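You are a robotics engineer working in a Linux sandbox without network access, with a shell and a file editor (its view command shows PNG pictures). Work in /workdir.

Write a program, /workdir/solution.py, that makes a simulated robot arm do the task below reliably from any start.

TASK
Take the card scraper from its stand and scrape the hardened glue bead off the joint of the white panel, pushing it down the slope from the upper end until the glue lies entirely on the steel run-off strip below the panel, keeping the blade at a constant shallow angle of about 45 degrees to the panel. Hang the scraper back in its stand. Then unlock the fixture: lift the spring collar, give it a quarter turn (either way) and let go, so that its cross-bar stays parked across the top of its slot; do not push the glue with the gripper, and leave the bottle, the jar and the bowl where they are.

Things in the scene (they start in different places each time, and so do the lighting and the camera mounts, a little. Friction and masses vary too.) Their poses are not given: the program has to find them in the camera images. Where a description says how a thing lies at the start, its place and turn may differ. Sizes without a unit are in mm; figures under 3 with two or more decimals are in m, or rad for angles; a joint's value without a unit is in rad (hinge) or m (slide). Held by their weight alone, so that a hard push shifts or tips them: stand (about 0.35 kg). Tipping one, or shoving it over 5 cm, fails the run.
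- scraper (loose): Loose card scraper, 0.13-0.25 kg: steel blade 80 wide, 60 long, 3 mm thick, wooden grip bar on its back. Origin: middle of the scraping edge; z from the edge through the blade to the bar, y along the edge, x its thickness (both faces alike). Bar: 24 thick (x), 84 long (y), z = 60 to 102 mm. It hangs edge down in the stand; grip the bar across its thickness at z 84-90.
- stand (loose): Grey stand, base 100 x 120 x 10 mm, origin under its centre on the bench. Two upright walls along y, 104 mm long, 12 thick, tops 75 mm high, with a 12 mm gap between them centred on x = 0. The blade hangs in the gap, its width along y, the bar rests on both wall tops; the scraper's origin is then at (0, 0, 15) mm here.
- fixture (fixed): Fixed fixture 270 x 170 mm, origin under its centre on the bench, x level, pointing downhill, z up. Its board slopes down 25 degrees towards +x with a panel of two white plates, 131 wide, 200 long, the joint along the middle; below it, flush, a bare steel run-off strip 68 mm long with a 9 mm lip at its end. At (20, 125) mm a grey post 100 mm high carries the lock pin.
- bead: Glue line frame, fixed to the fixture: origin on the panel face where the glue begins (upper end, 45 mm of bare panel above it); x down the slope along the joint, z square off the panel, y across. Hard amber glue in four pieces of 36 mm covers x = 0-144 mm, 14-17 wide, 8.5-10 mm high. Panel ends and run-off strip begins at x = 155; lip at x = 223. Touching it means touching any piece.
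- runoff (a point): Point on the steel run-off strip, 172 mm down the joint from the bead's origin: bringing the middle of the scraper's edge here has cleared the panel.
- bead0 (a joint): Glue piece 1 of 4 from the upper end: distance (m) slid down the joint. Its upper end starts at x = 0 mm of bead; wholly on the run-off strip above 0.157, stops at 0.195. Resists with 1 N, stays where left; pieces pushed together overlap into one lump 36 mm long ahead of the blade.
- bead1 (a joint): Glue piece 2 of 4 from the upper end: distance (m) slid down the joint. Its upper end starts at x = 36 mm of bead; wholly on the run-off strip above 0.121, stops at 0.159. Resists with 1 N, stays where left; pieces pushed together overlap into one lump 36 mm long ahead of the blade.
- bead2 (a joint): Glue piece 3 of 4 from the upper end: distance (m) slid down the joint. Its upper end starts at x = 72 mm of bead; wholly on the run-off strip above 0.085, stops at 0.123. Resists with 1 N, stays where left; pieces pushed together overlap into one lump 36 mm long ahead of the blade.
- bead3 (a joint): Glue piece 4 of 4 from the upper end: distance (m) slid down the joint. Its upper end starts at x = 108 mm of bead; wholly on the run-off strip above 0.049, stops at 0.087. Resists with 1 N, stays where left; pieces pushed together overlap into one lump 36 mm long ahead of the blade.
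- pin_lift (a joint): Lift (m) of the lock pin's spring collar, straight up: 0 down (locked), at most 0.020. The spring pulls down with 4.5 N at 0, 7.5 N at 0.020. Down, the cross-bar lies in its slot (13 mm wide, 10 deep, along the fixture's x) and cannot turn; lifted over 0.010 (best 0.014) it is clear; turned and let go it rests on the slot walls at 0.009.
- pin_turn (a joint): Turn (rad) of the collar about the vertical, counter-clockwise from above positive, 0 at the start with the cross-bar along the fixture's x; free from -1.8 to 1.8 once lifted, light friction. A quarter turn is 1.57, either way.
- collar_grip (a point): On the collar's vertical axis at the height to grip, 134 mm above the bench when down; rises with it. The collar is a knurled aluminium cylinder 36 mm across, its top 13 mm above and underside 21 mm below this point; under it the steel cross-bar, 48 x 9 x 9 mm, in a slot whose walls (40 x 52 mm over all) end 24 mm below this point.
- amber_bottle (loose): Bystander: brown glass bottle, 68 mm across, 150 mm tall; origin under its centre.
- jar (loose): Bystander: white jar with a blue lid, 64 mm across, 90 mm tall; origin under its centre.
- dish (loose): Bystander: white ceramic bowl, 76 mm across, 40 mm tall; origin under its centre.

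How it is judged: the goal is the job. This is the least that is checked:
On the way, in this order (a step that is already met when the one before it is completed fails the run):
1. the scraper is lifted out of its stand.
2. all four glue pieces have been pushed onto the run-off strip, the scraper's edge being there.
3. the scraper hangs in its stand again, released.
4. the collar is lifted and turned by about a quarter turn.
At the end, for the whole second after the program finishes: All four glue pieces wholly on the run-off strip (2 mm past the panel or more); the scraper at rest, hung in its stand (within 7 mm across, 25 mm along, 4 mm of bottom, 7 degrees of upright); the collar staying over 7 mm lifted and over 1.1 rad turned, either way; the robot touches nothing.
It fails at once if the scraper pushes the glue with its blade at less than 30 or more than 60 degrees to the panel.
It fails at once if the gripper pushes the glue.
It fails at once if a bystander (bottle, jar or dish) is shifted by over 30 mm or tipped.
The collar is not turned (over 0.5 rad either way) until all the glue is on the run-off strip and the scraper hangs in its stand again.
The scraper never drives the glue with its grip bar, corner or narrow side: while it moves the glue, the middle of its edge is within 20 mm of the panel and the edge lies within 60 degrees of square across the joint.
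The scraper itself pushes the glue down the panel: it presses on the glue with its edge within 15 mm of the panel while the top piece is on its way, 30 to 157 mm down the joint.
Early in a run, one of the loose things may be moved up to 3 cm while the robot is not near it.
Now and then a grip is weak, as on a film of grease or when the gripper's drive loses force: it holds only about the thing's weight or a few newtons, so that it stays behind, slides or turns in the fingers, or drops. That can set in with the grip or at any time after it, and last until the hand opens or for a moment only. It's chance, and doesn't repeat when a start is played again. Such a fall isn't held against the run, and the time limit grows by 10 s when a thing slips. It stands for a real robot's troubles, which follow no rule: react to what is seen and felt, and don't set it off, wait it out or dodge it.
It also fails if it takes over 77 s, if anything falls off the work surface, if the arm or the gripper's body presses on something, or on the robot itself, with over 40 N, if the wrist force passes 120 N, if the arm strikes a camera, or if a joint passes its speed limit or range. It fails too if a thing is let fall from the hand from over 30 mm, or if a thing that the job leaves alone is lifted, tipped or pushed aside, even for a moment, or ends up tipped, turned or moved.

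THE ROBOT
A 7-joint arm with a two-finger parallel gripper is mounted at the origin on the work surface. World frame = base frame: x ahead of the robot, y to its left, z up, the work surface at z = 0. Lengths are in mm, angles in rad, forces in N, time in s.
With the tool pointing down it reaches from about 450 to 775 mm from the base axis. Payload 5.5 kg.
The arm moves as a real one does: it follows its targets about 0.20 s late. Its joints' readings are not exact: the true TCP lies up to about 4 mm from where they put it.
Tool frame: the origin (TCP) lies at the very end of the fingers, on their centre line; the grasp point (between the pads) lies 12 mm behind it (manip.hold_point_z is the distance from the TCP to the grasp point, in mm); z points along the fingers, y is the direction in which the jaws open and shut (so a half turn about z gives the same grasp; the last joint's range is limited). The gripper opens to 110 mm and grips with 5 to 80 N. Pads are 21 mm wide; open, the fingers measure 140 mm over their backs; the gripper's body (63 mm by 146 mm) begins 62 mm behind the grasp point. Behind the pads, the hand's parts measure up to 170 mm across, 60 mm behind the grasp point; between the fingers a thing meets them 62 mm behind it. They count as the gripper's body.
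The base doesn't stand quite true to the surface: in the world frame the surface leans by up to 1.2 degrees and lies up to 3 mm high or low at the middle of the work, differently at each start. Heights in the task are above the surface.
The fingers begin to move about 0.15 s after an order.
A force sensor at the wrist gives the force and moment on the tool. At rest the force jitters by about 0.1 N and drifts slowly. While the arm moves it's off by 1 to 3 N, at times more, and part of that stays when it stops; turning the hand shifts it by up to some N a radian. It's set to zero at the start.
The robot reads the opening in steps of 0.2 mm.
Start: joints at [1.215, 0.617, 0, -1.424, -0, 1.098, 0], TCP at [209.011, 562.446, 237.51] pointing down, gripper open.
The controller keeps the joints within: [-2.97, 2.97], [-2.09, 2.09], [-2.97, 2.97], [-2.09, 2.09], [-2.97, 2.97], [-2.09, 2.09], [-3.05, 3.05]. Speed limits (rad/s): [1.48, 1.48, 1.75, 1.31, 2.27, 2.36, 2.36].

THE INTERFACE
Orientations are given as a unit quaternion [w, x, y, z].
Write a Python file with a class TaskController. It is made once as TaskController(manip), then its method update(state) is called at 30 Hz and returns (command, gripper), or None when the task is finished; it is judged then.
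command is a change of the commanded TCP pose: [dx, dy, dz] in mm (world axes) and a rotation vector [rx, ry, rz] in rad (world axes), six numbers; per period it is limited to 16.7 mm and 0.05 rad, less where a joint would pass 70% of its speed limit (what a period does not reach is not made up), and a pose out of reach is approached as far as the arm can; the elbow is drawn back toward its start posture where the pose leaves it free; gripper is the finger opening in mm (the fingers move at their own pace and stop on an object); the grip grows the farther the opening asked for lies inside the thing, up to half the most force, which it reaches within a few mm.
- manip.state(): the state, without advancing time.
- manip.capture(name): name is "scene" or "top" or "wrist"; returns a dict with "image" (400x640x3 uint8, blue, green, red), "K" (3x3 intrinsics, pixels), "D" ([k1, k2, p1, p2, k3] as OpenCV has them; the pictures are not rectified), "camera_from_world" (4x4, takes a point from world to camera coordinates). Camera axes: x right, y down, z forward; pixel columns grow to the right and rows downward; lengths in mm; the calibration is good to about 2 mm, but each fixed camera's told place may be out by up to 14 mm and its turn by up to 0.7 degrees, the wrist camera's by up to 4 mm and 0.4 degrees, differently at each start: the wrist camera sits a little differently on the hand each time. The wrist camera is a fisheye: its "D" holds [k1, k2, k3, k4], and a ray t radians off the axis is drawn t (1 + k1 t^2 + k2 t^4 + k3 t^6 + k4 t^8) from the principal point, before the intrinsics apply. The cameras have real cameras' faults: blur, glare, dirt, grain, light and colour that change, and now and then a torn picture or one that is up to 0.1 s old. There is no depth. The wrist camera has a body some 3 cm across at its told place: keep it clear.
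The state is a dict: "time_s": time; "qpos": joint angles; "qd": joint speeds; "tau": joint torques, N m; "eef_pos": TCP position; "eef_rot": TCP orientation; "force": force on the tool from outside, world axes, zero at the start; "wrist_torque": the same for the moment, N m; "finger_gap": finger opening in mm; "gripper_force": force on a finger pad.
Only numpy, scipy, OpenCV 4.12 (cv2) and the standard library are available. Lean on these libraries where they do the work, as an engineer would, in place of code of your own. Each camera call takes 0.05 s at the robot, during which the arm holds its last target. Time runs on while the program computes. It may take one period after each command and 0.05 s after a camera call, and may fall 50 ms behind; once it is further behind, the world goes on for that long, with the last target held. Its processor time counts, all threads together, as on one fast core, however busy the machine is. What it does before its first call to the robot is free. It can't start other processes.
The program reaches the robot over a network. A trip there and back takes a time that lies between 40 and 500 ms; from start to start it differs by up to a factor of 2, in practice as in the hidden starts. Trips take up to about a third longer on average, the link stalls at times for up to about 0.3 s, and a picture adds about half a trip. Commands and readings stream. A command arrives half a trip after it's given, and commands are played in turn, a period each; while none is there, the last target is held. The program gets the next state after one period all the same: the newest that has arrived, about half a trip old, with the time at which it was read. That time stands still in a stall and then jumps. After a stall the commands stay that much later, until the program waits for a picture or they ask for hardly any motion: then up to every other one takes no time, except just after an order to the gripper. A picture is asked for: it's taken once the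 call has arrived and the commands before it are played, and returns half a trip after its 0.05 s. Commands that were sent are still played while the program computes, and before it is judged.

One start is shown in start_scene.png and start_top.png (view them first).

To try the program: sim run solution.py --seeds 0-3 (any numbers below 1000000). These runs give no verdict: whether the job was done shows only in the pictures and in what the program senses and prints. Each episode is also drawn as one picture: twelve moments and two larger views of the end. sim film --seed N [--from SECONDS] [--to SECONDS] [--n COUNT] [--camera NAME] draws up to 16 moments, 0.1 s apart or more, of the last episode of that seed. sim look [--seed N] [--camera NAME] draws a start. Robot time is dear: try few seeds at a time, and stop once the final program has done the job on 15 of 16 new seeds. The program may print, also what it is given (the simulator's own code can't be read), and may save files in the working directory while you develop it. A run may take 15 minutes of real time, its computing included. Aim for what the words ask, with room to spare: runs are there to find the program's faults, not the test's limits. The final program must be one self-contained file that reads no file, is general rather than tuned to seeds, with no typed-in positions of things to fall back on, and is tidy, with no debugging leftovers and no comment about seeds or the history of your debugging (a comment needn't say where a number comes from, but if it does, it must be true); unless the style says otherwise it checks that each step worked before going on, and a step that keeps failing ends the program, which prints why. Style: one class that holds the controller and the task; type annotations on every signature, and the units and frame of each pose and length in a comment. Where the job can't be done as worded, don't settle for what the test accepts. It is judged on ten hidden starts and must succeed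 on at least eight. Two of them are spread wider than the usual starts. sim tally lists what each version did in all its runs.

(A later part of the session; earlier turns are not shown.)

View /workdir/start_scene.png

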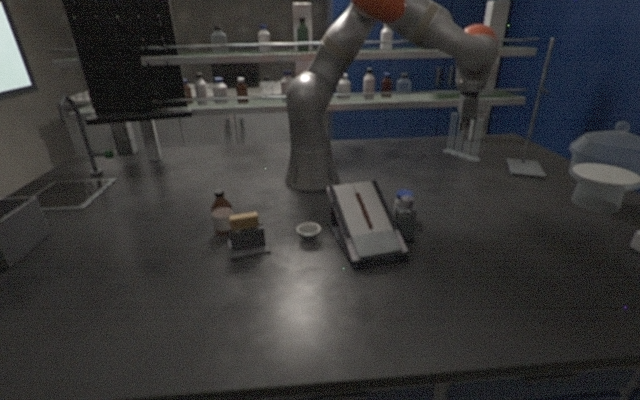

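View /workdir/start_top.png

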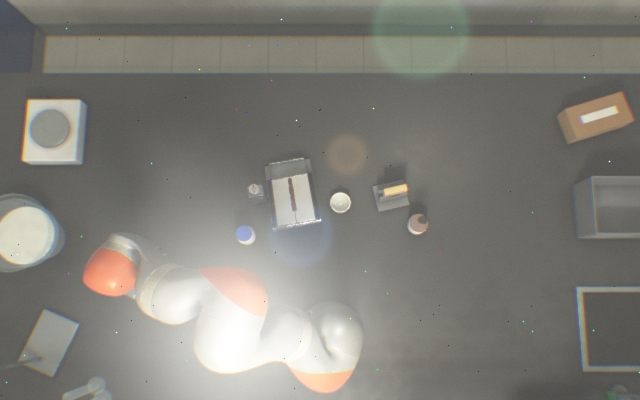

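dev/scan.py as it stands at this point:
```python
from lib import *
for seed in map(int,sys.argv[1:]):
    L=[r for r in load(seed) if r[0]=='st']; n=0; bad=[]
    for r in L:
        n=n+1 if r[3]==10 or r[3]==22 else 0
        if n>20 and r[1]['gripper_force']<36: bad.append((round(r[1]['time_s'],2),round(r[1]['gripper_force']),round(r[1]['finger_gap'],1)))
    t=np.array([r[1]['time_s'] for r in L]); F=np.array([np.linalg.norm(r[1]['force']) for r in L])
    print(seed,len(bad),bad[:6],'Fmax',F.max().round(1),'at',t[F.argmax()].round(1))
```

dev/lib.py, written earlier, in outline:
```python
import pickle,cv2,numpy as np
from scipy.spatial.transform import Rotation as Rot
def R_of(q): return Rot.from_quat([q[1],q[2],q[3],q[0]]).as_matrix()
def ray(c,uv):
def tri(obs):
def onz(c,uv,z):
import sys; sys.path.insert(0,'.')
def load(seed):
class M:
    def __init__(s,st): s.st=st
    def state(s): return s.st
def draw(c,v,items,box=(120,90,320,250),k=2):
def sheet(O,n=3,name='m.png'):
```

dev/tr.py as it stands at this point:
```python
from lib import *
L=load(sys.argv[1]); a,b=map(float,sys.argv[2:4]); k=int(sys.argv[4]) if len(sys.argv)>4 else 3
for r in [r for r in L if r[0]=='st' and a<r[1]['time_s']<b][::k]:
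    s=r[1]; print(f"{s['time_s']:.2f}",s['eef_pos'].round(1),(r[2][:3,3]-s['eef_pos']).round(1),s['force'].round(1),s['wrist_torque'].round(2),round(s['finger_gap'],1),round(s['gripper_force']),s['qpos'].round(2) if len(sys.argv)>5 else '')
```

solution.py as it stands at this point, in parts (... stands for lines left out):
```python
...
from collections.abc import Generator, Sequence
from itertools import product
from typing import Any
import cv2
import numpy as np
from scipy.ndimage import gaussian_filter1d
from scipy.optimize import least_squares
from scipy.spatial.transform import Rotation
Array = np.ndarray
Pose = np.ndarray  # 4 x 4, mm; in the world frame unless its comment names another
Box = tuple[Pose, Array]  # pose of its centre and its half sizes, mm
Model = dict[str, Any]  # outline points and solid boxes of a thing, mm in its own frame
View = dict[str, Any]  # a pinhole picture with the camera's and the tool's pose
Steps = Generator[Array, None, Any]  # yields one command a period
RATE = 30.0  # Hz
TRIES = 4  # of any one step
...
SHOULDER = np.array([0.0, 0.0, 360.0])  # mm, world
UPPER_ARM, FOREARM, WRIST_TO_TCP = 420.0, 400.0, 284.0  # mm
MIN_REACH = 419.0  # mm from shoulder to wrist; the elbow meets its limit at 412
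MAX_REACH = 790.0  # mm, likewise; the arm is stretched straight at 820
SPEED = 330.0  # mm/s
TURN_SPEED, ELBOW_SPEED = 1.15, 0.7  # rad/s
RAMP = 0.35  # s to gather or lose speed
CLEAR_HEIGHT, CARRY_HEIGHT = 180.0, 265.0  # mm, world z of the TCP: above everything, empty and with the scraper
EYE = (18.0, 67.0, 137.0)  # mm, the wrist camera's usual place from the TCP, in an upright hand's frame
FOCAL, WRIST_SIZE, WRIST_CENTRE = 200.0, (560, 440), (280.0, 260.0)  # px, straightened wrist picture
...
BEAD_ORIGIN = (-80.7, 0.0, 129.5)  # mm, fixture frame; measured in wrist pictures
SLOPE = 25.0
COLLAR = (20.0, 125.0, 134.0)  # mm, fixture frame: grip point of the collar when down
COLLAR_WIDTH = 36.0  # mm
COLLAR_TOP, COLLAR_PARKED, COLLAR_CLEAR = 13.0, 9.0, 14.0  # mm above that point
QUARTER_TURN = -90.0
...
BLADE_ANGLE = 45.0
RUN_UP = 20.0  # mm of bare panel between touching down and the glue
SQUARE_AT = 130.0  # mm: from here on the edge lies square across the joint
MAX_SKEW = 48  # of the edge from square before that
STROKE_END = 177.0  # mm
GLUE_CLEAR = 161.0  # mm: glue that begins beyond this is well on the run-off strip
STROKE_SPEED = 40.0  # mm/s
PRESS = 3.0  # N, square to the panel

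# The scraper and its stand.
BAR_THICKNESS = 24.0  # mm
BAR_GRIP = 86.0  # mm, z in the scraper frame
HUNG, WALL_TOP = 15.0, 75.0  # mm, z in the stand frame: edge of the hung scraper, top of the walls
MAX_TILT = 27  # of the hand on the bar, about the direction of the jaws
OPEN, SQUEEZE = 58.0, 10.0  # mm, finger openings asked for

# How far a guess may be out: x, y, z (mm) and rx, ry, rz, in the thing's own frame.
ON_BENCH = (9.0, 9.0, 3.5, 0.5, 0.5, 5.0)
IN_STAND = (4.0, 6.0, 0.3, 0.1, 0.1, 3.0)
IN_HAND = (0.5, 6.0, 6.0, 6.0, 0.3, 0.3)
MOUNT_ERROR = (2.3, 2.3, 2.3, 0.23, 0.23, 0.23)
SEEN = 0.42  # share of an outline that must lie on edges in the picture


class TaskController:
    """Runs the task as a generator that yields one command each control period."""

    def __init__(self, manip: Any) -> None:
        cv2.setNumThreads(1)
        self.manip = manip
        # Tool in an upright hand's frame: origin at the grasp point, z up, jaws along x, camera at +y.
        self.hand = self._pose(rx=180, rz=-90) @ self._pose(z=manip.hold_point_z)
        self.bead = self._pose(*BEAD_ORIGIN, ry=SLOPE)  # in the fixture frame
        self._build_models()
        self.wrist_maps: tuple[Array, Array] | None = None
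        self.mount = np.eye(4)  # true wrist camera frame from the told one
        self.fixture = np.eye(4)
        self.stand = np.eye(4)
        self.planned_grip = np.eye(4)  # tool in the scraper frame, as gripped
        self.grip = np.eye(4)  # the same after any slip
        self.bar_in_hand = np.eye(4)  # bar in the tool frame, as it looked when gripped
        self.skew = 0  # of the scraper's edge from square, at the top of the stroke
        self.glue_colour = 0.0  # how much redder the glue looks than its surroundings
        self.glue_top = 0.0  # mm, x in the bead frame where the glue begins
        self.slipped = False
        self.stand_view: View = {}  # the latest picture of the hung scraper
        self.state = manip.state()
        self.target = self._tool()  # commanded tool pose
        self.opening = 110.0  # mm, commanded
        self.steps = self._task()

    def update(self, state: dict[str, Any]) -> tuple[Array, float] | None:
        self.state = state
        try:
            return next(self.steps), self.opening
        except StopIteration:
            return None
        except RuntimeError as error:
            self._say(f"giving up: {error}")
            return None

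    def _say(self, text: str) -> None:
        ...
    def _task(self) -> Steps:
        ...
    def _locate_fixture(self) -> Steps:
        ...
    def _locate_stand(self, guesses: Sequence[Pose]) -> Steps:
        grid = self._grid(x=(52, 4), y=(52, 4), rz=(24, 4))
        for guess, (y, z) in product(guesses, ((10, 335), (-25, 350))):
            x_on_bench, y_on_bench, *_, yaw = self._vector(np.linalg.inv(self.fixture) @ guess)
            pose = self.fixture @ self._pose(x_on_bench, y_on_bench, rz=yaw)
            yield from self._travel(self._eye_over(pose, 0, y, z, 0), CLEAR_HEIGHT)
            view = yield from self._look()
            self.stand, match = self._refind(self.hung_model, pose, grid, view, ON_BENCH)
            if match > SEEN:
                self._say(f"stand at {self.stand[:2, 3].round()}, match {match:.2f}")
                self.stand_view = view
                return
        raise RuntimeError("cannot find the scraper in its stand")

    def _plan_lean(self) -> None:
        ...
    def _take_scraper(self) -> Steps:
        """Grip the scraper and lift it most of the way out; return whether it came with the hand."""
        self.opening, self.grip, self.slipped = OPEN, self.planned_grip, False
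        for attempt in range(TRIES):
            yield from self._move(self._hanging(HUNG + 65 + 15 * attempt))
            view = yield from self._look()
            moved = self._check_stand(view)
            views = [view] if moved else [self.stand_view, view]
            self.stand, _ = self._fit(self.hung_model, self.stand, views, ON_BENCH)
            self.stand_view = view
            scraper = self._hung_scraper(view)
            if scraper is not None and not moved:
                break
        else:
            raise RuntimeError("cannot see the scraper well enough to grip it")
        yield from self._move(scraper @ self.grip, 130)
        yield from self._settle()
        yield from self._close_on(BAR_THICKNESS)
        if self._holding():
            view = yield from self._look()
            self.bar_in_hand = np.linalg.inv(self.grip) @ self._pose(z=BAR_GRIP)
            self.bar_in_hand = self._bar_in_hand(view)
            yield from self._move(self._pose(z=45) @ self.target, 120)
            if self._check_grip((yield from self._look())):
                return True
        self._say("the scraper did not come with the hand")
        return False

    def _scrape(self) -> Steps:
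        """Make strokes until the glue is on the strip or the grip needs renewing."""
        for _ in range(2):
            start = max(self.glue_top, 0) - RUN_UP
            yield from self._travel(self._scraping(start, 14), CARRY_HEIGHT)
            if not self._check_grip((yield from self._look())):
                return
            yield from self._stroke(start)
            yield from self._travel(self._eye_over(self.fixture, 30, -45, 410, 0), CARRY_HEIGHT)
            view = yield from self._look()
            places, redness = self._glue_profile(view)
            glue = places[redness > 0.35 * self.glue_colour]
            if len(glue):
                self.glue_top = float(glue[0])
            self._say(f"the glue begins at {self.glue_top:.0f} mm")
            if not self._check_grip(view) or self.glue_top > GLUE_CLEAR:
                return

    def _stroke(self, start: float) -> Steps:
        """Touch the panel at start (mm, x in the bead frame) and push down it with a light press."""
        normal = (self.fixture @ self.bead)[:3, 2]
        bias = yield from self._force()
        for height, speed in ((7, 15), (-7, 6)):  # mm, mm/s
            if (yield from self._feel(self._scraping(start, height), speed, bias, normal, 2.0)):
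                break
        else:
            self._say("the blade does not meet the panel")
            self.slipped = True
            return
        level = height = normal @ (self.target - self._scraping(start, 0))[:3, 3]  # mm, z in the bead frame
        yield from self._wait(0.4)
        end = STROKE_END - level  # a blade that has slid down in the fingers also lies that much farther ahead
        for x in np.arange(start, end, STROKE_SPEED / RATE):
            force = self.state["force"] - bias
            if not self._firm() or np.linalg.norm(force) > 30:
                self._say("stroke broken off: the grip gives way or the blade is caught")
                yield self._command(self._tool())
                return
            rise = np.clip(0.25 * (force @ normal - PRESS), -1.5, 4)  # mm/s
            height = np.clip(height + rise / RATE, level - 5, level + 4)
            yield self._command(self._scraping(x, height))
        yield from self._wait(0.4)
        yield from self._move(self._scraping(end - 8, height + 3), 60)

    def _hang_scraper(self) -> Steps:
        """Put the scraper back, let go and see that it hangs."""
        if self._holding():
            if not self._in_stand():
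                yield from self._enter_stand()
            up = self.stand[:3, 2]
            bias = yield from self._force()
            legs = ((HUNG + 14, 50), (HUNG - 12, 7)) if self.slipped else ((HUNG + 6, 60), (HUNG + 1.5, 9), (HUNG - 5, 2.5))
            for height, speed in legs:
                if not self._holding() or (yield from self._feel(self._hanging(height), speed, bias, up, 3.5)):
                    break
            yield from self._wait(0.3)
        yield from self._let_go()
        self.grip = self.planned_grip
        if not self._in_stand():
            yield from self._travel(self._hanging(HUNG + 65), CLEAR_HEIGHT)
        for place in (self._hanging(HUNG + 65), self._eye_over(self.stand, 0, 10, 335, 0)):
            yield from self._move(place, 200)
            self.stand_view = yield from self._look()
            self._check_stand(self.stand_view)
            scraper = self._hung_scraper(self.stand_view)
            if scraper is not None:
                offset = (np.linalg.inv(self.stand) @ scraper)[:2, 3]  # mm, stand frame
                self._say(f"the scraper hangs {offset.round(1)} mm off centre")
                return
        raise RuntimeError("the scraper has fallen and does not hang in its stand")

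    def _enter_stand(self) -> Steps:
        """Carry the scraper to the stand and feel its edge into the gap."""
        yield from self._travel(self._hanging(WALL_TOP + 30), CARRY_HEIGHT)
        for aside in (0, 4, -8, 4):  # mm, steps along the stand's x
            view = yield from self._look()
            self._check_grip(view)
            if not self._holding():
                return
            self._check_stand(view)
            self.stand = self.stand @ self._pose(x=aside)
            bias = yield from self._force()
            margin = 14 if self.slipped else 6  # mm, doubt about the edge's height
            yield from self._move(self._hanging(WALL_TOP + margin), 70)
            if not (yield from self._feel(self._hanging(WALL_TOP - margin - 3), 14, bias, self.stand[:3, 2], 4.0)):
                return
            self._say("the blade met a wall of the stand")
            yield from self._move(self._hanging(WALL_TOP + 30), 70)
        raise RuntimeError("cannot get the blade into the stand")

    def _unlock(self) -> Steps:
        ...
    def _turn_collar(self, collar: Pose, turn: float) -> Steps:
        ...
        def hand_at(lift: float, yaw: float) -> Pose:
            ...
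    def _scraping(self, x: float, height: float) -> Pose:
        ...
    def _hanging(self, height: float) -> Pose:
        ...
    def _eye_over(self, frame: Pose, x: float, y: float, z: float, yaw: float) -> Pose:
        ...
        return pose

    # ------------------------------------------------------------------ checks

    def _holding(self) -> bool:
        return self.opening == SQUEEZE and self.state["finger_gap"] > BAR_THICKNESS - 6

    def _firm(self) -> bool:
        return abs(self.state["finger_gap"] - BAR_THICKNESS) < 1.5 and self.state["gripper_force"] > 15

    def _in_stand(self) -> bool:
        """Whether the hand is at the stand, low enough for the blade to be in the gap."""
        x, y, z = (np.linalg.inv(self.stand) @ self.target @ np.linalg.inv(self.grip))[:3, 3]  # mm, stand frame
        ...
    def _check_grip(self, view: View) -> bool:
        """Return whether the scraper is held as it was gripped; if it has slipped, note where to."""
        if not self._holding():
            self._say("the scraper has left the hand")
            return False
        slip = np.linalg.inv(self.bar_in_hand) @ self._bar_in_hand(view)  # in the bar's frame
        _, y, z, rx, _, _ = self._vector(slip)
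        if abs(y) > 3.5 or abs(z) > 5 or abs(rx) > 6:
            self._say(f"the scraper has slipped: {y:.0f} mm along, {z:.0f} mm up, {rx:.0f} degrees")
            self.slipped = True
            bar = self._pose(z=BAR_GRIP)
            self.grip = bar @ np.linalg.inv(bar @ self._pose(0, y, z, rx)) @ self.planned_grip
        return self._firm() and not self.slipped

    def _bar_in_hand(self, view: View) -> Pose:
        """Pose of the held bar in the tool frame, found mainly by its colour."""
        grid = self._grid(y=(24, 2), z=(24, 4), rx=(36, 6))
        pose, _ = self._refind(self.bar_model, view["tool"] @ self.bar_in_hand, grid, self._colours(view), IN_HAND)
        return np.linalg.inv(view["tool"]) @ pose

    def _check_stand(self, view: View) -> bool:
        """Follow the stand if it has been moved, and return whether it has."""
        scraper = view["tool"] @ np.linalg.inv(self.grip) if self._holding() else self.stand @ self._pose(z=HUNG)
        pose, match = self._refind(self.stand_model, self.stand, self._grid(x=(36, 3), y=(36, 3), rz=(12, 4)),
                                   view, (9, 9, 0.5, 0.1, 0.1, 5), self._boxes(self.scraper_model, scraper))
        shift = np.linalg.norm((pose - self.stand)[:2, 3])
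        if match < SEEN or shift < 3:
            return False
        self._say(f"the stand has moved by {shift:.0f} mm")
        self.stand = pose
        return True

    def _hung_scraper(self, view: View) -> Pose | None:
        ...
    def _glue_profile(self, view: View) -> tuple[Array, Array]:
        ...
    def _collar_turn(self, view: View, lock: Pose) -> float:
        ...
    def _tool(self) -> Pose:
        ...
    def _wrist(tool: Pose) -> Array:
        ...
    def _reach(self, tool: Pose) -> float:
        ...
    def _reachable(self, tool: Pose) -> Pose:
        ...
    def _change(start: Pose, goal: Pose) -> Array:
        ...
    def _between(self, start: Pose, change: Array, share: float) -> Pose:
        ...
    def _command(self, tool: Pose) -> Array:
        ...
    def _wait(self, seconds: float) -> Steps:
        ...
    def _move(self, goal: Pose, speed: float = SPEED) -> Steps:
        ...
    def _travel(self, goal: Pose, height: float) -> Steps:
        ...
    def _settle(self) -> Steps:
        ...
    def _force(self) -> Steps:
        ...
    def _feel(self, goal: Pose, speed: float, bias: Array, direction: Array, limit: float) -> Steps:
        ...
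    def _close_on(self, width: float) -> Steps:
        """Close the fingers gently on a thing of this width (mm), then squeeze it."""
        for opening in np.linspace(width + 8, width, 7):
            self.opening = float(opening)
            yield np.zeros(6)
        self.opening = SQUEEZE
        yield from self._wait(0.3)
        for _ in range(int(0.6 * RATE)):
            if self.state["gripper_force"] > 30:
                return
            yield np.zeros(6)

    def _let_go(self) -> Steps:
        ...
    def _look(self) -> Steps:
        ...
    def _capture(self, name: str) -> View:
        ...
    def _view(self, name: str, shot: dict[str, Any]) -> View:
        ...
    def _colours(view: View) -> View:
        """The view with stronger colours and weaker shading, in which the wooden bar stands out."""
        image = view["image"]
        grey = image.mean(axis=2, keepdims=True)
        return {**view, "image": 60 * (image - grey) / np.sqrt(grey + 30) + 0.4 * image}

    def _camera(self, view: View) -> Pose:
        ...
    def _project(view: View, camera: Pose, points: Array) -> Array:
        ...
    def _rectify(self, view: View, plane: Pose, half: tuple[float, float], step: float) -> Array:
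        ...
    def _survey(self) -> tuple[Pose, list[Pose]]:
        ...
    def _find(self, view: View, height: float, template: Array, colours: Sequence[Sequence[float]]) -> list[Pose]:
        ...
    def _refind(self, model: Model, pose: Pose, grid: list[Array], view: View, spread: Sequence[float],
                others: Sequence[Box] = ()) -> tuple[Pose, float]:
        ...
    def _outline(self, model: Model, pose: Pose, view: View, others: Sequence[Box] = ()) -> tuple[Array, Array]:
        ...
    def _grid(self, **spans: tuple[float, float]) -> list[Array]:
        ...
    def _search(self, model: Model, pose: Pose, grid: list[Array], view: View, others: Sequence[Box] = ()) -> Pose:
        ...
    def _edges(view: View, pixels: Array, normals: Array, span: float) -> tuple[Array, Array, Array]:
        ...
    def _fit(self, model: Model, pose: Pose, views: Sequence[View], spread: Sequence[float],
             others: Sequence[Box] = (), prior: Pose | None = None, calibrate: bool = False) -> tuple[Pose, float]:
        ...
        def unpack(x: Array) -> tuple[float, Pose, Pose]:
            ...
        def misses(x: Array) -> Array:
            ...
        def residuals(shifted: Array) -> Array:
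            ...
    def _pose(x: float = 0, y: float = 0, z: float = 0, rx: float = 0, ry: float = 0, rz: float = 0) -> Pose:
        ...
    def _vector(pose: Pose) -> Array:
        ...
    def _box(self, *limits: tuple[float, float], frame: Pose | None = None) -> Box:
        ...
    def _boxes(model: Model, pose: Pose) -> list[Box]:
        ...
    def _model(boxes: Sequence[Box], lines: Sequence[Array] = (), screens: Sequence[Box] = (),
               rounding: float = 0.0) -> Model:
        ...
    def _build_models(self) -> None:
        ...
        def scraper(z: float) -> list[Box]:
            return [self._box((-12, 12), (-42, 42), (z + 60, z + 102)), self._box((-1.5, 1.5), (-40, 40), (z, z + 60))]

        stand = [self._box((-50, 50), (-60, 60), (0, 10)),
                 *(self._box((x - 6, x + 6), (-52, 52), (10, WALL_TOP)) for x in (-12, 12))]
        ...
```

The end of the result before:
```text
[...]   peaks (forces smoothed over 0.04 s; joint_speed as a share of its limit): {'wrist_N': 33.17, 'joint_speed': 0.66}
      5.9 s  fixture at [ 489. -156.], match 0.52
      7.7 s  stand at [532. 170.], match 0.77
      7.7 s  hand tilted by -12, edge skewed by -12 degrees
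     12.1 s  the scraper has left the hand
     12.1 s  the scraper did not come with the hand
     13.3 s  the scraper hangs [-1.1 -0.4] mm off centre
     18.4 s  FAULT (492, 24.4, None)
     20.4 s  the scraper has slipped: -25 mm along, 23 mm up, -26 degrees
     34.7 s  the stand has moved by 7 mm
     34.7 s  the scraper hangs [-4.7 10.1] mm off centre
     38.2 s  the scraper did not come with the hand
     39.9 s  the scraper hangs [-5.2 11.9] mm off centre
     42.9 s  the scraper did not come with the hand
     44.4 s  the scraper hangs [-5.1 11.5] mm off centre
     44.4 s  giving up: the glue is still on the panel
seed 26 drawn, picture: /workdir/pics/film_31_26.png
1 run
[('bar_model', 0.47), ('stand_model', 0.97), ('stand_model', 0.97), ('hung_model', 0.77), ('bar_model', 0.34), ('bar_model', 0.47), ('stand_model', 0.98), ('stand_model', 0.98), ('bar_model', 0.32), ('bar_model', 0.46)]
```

```bash
cd /workdir; python3 dev/scan.py 24 26; cat > dev/t8.py <<'E'
from lib import *
import solution
O=[]
for seed,ids in ((24,(5,6,7,8,11,12,13,14)),(26,(5,6,9,10,11,12,13,14))):
    L=load(seed); c=solution.TaskController(M([r for r in L if r[0]=='st'][0][1])); V=views(c,L); F=[r for r in L if r[0]=='fit']; c.mount=F[-1][7]
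    for i in ids:
        f=[r for r in F if r[1]=='bar_model' and r[3]==[i]]
        I=draw(c,V[i],[(c.bar_model,r[6][0],()) for r in f],box=(170,160,200,180)); cv2.putText(I,f"{seed}/{i} t={V[i]['t']:.1f} "+' '.join(f'{r[6][1]:.2f}' for r in f),(5,20),0,.6,(0,0,255),2); O.append(I)
sheet(O,4)
E
python3 dev/t8.py; python3 dev/tr.py 26 10.3 12.2 4;  python3 dev/tr.py 26 18.3 20.5 4
```

View /workdir/m.png

View /workdir/pics/film_31_26.png

```text
24 391 [(10.5, 19, 24.0), (10.53, 19, 24.0), (10.57, 19, 24.0), (10.6, 19, 24.0), (10.63, 19, 24.0), (10.67, 19, 24.0)] Fmax 38.3 at 52.9
26 381 [(11.28, 9, 24.0), (11.32, 9, 24.0), (11.36, 9, 24.0), (11.39, 9, 24.0), (11.43, 9, 24.0), (11.46, 9, 24.0)] Fmax 35.2 at 30.4
10.32 [532.1 172.4  85.8] [ 0.  -0.  -0.3] [ 0. -0.  0.] [-0.27  0.09  0.02] 58.1 0 
10.45 [532.2 172.4  85.5] [ 0.   0.  -0.1] [-0.2  0.1  0. ] [-0.29  0.08  0.  ] 57.5 0 
10.58 [532.2 172.4  85.5] [-0.  0. -0.] [-0.1  0.2 -0. ] [-0.28  0.07  0.  ] 31.3 0 
10.72 [532.2 172.4  85.5] [-0. -0.  0.] [-0.1  0.1  0. ] [-0.28  0.03 -0.01] 23.8 40 
10.96 [532.2 172.4  85.4] [0.  0.  1.2] [ 0.2  0.1 -0.1] [-0.3   0.06  0.01] 24.0 10 
11.09 [532.1 172.4  86. ] [0.  0.  7.3] [ 0.7 -0.1 -1.6] [-0.33  0.03 -0.01] 24.0 9 
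11.22 [532.1 172.4  89.7] [ 0.1  0.  16.3] [ 0.5  0.4 -2.2] [-0.35  0.03 -0.01] 24.0 9 
11.36 [532.1 172.4  98.4] [ 0.1 -0.1 21.6] [-0.1 -0.8 -2.1] [-0.31  0.13  0.01] 24.0 9 
11.49 [532.2 172.4 110.6] [-0.  -0.1 17.6] [-0.2 -0.2 -1.1] [-0.31  0.15  0.01] 23.8 9 
11.62 [532.3 172.5 121.1] [-0.1 -0.1  9.3] [-0.1  0.   1.1] [-0.29  0.07  0.01] 12.3 0 
11.76 [532.3 172.4 127.2] [-0.1 -0.   3.3] [0.4 0.3 0.5] [-0.3   0.07  0.  ] 10.2 0 
11.89 [532.2 172.4 129.4] [-0. -0.  1.] [0.  0.3 0.2] [-0.29  0.07 -0.  ] 9.9 0 
12.14 [532.2 172.4 130.4] [-0.  -0.   0.1] [-0.   0.2 -0.4] [-0.31  0.07 -0.  ] 9.9 0 
18.32 [517.9 141.6 264.4] [-25.1 -54.7   0.6] [ 0.6  1.1 -2. ] [-0.3   0.11  0.01] 23.8 40 
18.45 [504.4 110.4 265. ] [-28.4 -60.5   0. ] [ 0.6  1.7 -3. ] [-0.41  0.18  0.01] 23.8 40 
18.58 [488.8  74.9 265.1] [-29.6 -62.2  -0.1] [-0.9  0.3 -3.4] [-0.46  0.26 -0.  ] 24.0 10 
18.72 [472.3  38.2 265.1] [-29.9 -62.5  -0.1] [-0.7  0.8 -1.7] [-0.36  0.2  -0.01] 24.4 0 
18.85 [455.6   1.1 265. ] [-29.9 -62.5   0. ] [ 0.1 -0.4 -1.8] [-0.4   0.24  0.  ] 24.4 0 
18.98 [438.8 -36.  264.8] [-29.9 -62.6   0.2] [-0.3  1.5  1. ] [-0.44  0.25  0.01] 24.4 0 
19.12 [422.  -72.9 264.7] [-29.8 -62.3   0.3] [ 0.8 -0.4  0.1] [-0.48  0.3  -0.01] 24.4 0 
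19.25 [ 405.5 -109.4  264.7] [-25.2 -52.3   0.3] [ 0.8 -1.9 -0.6] [-0.54  0.33 -0.02] 24.4 0 
19.38 [ 391.1 -140.8  264.7] [-16.4 -33.2   0.3] [ 0.3 -1.9 -0.6] [-0.6   0.37 -0.02] 24.4 0 
19.52 [ 381.2 -161.6  264.8] [ -6.9 -13.4  -4.4] [-0.4 -1.1  1.3] [-0.62  0.39 -0.02] 24.4 0 
19.65 [ 376.6 -170.8  262.6] [ -2.3  -4.2 -19.1] [ 0.2 -0.4  1.3] [-0.57  0.35 -0.02] 24.4 0 
19.78 [ 375.1 -173.8  252.7] [ -0.8  -1.2 -26.2] [ 0.2 -0.2  0.2] [-0.55  0.34 -0.01] 24.4 0 
19.92 [ 374.7 -174.7  237.9] [ -0.4  -0.3 -15.9] [ 0.7  0.3 -1.1] [-0.56  0.37 -0.01] 24.4 0 
20.05 [ 374.5 -174.9  227.8] [-0.2 -0.  -5.8] [-0.2  0.2 -0.4] [-0.56  0.36 -0.02] 24.4 0 
20.18 [ 374.3 -174.9  223.7] [-0.  -0.  -1.8] [0.5 0.5 0.2] [-0.56  0.35 -0.03] 24.4 0 
20.32 [ 374.3 -174.9  222.5] [ 0.  -0.  -0.5] [ 0.3  0.3 -0.1] [-0.55  0.35 -0.02] 24.4 0
```

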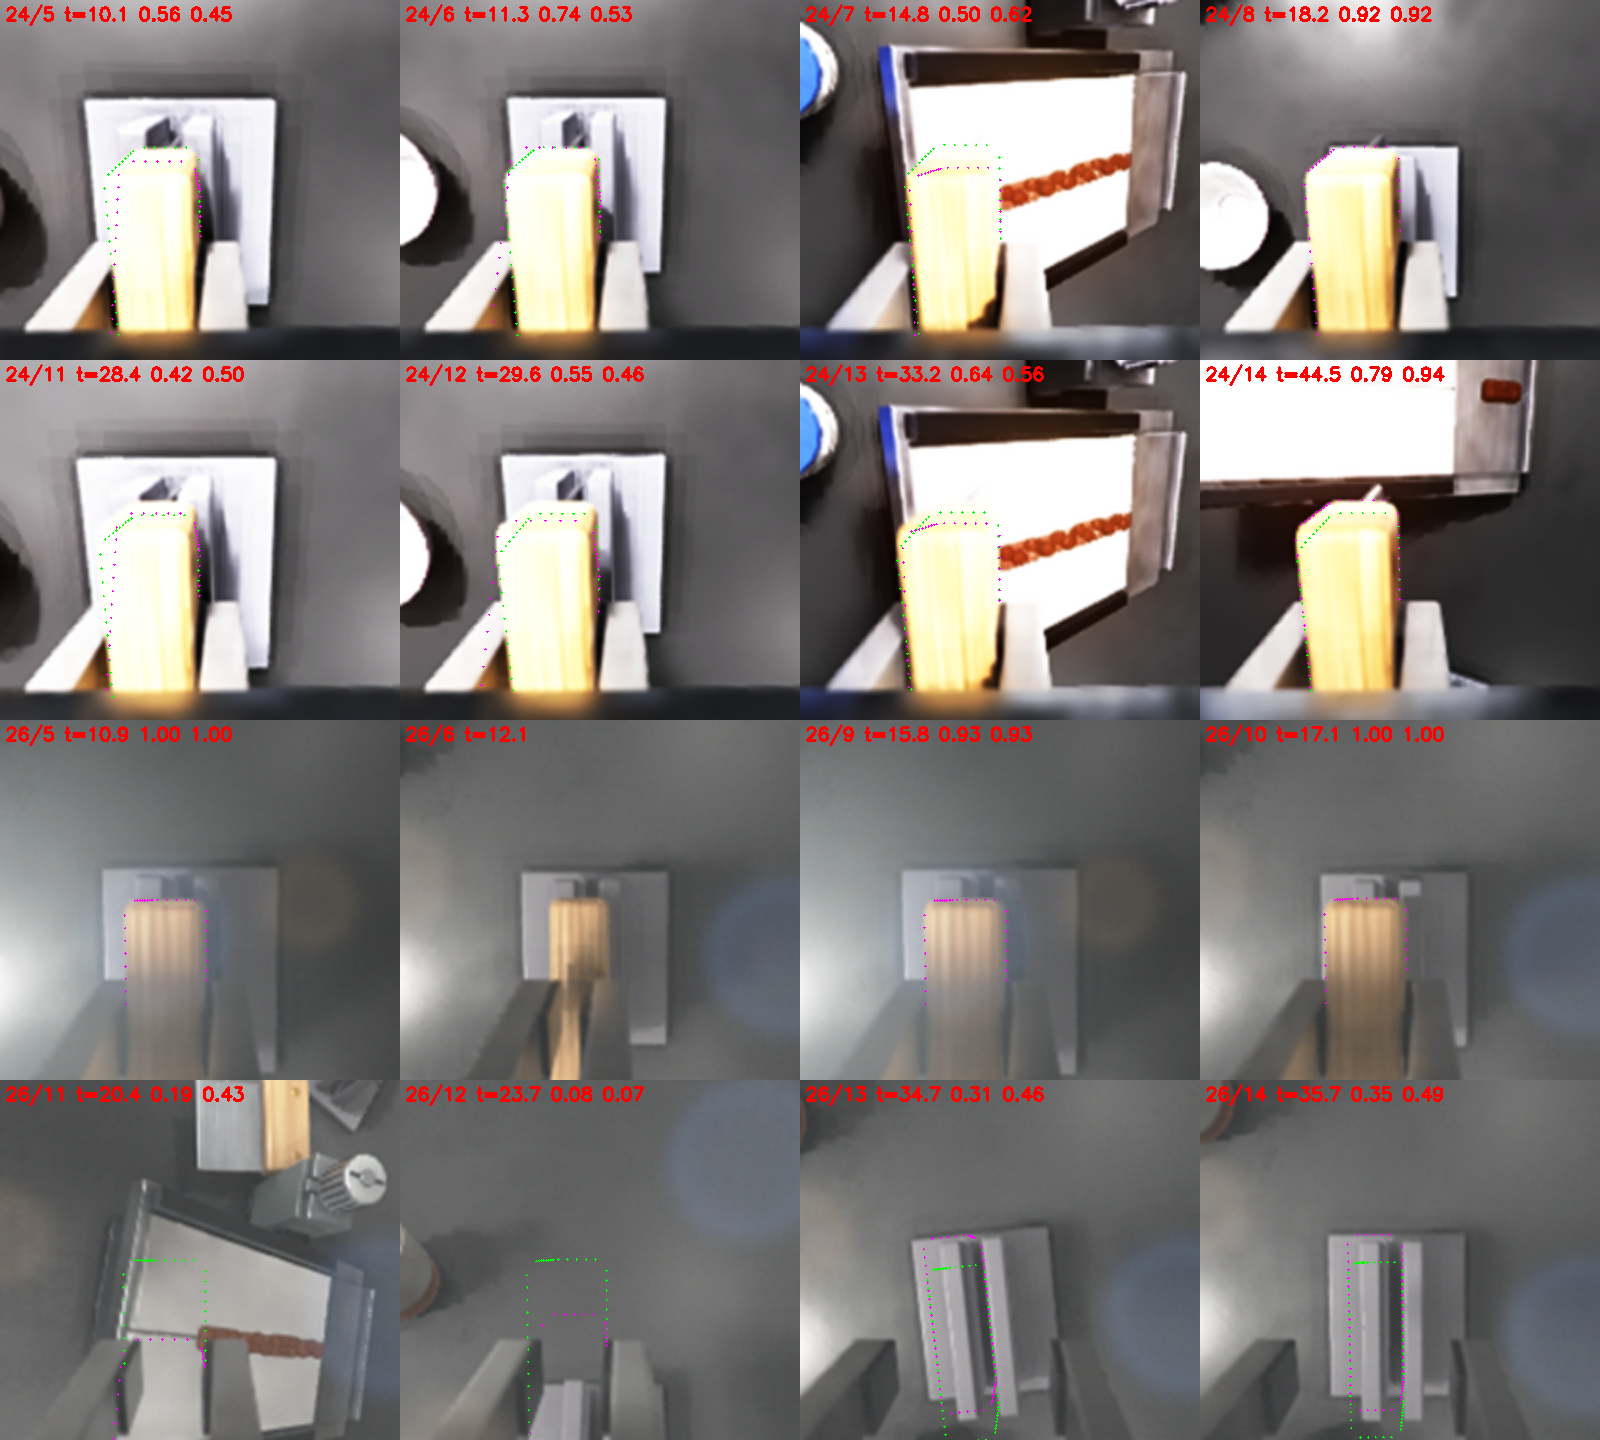

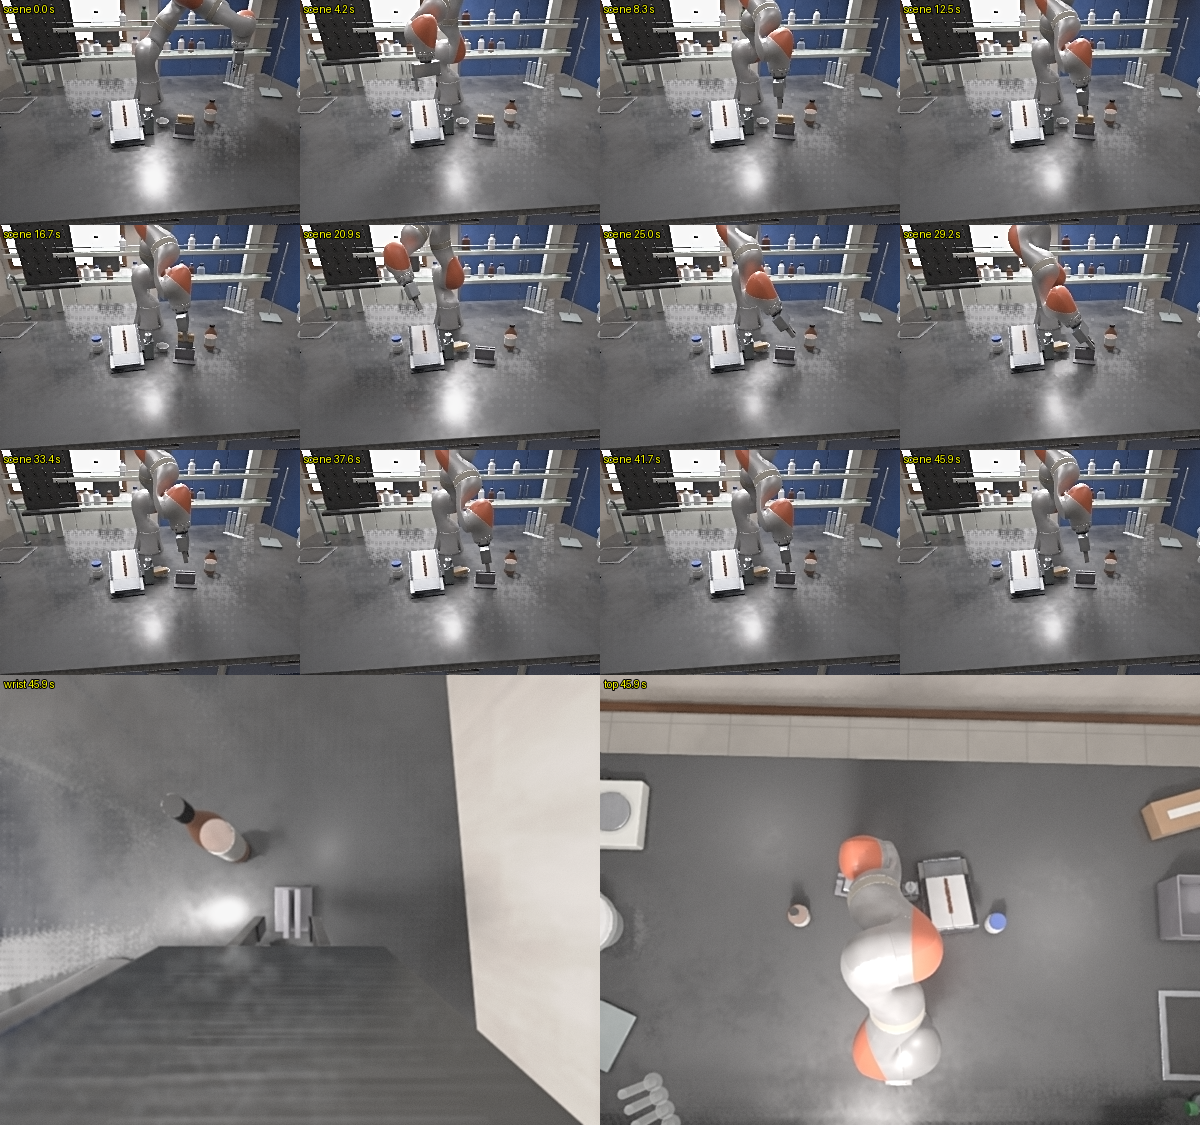

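```bash
cd /workdir; python3 - <<'E'
s=open('solution.py').read()
def rep(a,b,n=1):
    global s
    assert s.count(a)==n,(a,s.count(a)); s=s.replace(a,b)
rep("The view with stronger colours and weaker shading, in which the wooden bar stands out.","The view's colours without its greys, in which the wooden bar stands out.")
rep(" + 0.4 * image}","}")
rep("found mainly by its colour.","found by its colour, and how well it matches.")
rep("def _bar_in_hand(self, view: View) -> Pose:","def _bar_in_hand(self, view: View) -> tuple[Pose, float]:")
rep('''        pose, _ = self._refind(self.bar_model, view["tool"] @ self.bar_in_hand, grid, self._colours(view), IN_HAND)
        return np.linalg.inv(view["tool"]) @ pose
''','''        pose, match = self._refind(self.bar_model, view["tool"] @ self.bar_in_hand, grid, self._colours(view), IN_HAND)
        return np.linalg.inv(view["tool"]) @ pose, match
''')
rep("SEEN = 0.42  # share of an outline that must lie on edges in the picture","SEEN, WELL_SEEN = 0.42, 0.7  # share of an outline that lies on edges in the picture")
rep("OPEN, SQUEEZE = 58.0, 10.0  # mm, finger openings asked for\n","OPEN, SQUEEZE = 58.0, 10.0  # mm, finger openings asked for\nFIRM = 30.0  # N on a pad; a sound squeeze gives 40\n")
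rep('self.state["gripper_force"] > 30:','self.state["gripper_force"] > FIRM:')
rep("        self.slipped = False\n","        self.grip_trusted = False  # no slip or weakness has shown since the scraper was gripped\n")
rep('''        self.state = state
        try:''','''        self.state = state
        self.grip_trusted &= self._firm()
        try:''')
rep("self.opening, self.grip, self.slipped = OPEN, self.planned_grip, False","self.opening, self.grip = OPEN, self.planned_grip")
a=s.index("        if self._holding():\n            view = yield from self._look()"); b=s.index("    def _scrape(self)")
s=s[:a]+'''        self.grip_trusted = self._firm()
        if self.grip_trusted:
            self.bar_in_hand = np.linalg.inv(self.grip) @ self._pose(z=BAR_GRIP)
            self.bar_in_hand, _ = self._bar_in_hand((yield from self._look()))
            yield from self._move(self._pose(z=45) @ self.target, 120)
            if self._check_grip((yield from self._look())) and self.grip_trusted:
                return True
        self._say("no sound grip on the scraper")
        return False

'''+s[b:]
rep("return whether it came with the hand","return whether the grip is sound")
rep('''            yield from self._stroke(start)
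''','''            if not (yield from self._stroke(start)):
                return
''')
rep('''push down it with a light press."""''','''push down it with a light press.

        Return whether the blade met the panel.
        """''')
rep('''            self.slipped = True
            return
''','''            self.grip_trusted = False
            return False
''')
rep('''            if not self._firm() or np.linalg.norm(force) > 30:
                self._say("stroke broken off: the grip gives way or the blade is caught")
                yield self._command(self._tool())
                return
''','''            if not self._bar_flat() or np.linalg.norm(force) > 30:
                self._say("stroke broken off: the grip gives way or the blade is caught")
                yield self._command(self._tool())
                return True
''')
rep('''height + 3), 60)
''','''height + 3), 60)
        return True
''')
rep('''            legs = ((HUNG + 14, 50), (HUNG - 12, 7)) if self.slipped else ((HUNG + 6, 60), (HUNG + 1.5, 9), (HUNG - 5, 2.5))
            for height, speed in legs:
                if not self._holding() or (yield from self._feel(self._hanging(height), speed, bias, up, 3.5)):
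                    break
''','''            legs = ((6, 60), (1.5, 9), (-5, 2.5)) if self.grip_trusted else ((16, 50), (-12, 8))
            for above, speed in legs:  # mm above the hung place, mm/s
                if self._edge_in_stand()[2] < HUNG + above:
                    continue
                if (yield from self._feel(self._hanging(HUNG + above), speed, bias, up, 3.5)):
                    break
''')
rep("margin = 14 if self.slipped else 6 ","margin = 6 if self.grip_trusted else 16 ")
a=s.index("    def _firm(self)"); b=s.index("    def _bar_in_hand")
s=s[:a]+'''    def _bar_flat(self) -> bool:
        """Whether the bar lies flat between the pads, which is what keeps the blade's angle."""
        return bool(abs(self.state["finger_gap"] - BAR_THICKNESS) < 1)

    def _firm(self) -> bool:
        return self._bar_flat() and bool(self.state["gripper_force"] > FIRM)

    def _edge_in_stand(self) -> Array:
        """Where the hand's target puts the middle of the scraper's edge: mm, stand frame."""
        return (np.linalg.inv(self.stand) @ self.target @ np.linalg.inv(self.grip))[:3, 3]

    def _in_stand(self) -> bool:
        """Whether the hand is at the stand, low enough for the blade to be in the gap."""
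        x, y, z = self._edge_in_stand()
        return abs(x) < 10 and abs(y) < 50 and z < WALL_TOP

    def _check_grip(self, view: View) -> bool:
        """Return whether the scraper is held as it was gripped; if it has slipped, note where to."""
        if not self._holding():
            self._say("the scraper has left the hand")
            return False
        bar, match = self._bar_in_hand(view)
        _, y, z, rx, _, _ = self._vector(np.linalg.inv(self.bar_in_hand) @ bar)  # mm and degrees, bar's frame
        if match > WELL_SEEN and (abs(y) > 5 or abs(z) > 5 or abs(rx) > 6):
            self._say(f"the scraper has slipped: {y:.0f} mm along, {z:.0f} mm up, {rx:.0f} degrees")
            grip_point = self._pose(z=BAR_GRIP)
            self.grip = grip_point @ np.linalg.inv(grip_point @ self._pose(0, y, z, rx)) @ self.planned_grip
            self.grip_trusted = False
            return False
        return self._firm()

'''+s[b:]
open('solution.py','w').write(s)
E
cat > dev/t9.py <<'E'
from lib import *
import solution
for seed,pres,ref,hand in ((24,(4,9,10,16),5,(6,7,8)),(24,(),11,(12,13,14,15)),(26,(4,7,8,13,14,16),9,(10,11,12)),(16,(4,10),5,(6,7,8,9)),(23,(4,10),5,(6,7,8,9)),(0,(4,),5,(6,7,8))):
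    L=load(seed); c=solution.TaskController(M([r for r in L if r[0]=='st'][0][1])); V=views(c,L); F=[r for r in L if r[0]=='fit']; c.mount=F[-1][7]
    for i in pres:
        c.stand=[r for r in F if r[1] in('hung_model','stand_model') and r[3][-1]<=i][-1][6][0]
        q,m=c._refind(c.bar_model,c.stand@c._pose(z=101),c._grid(x=(3,3),y=(27,3)),c._colours(V[i]),solution.IN_STAND); print(seed,i,'stand',c._vector(np.linalg.inv(c.stand)@q)[:2].round(1),round(m,2))
    f=[r for r in F if r[3]==[ref]][0]; c.bar_in_hand=np.linalg.inv(V[ref]['tool'])@f[2]@c._pose(z=0 if f[1]=='bar_model' else 86); c.bar_in_hand,m=c._bar_in_hand(V[ref]); print(' ref',round(m,2),end=' ')
    for i in hand: b,m=c._bar_in_hand(V[i]); print(c._vector(np.linalg.inv(c.bar_in_hand)@b)[1:4].round(1),round(m,2),end=' ')
    print()
E
python3 dev/t9.py
```

```text
24 4 stand [-0.1 -1.1] 0.69
24 9 stand [1.2 4. ] 0.57
24 10 stand [ 1.7 -1.3] 0.59
24 16 stand [ 0.4 -3.9] 0.66
 ref 0.56 [-0.4  0.   1.8] 0.58 [-4.   5.3 -9.5] 0.69 [0.5 3.9 1.1] 0.69 
 ref 0.39 [-0.6  0.1  4.4] 0.42 [ -0.8   4.7 -10.6] 0.65 [5.5 3.2 2. ] 0.94 [-0.3  0.5  3.4] 0.67 
26 4 stand [-0.2 -0.6] 0.97
26 7 stand [-0.3 -0.6] 0.98
26 8 stand [0.2 0.3] 0.99
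26 13 stand [-0. -0.] 0.0
26 14 stand [-0.1  0. ] 0.0
26 16 stand [0. 0.] 0.0
 ref 1.0 [0.4 0.3 0.3] 1.0 [-25.7  21.1 -17.5] 0.5 [-0.  -0.1 -0. ] 0.0 
16 4 stand [-0.3 -0.9] 1.0
16 10 stand [0.3 1.4] 1.0
 ref 0.87 [ 0.2  0.7 -0.9] 0.94 [-0.8 -3.9  0.1] 0.79 [ 0.5 -8.4 -1. ] 0.97 [ 0.4 -7.9 -1.4] 1.0 
23 4 stand [-0.5 -0.2] 0.9
23 10 stand [-0.3  0.2] 0.82
 ref 1.0 [-0.1 -1.3  0.2] 1.0 [ 0.   0.7 -0.4] 0.81 [ 1.   1.9 -0.8] 0.92 [ 0.4 -0.1 -1.4] 1.0 
0 4 stand [-0.   2.2] 0.6
 ref 0.72 [ 0.5  0.4 -0.8] 0.67 [ 0.6 -1.2 -1.2] 0.85 [ 0.9 -2.2  3.2] 0.71
```

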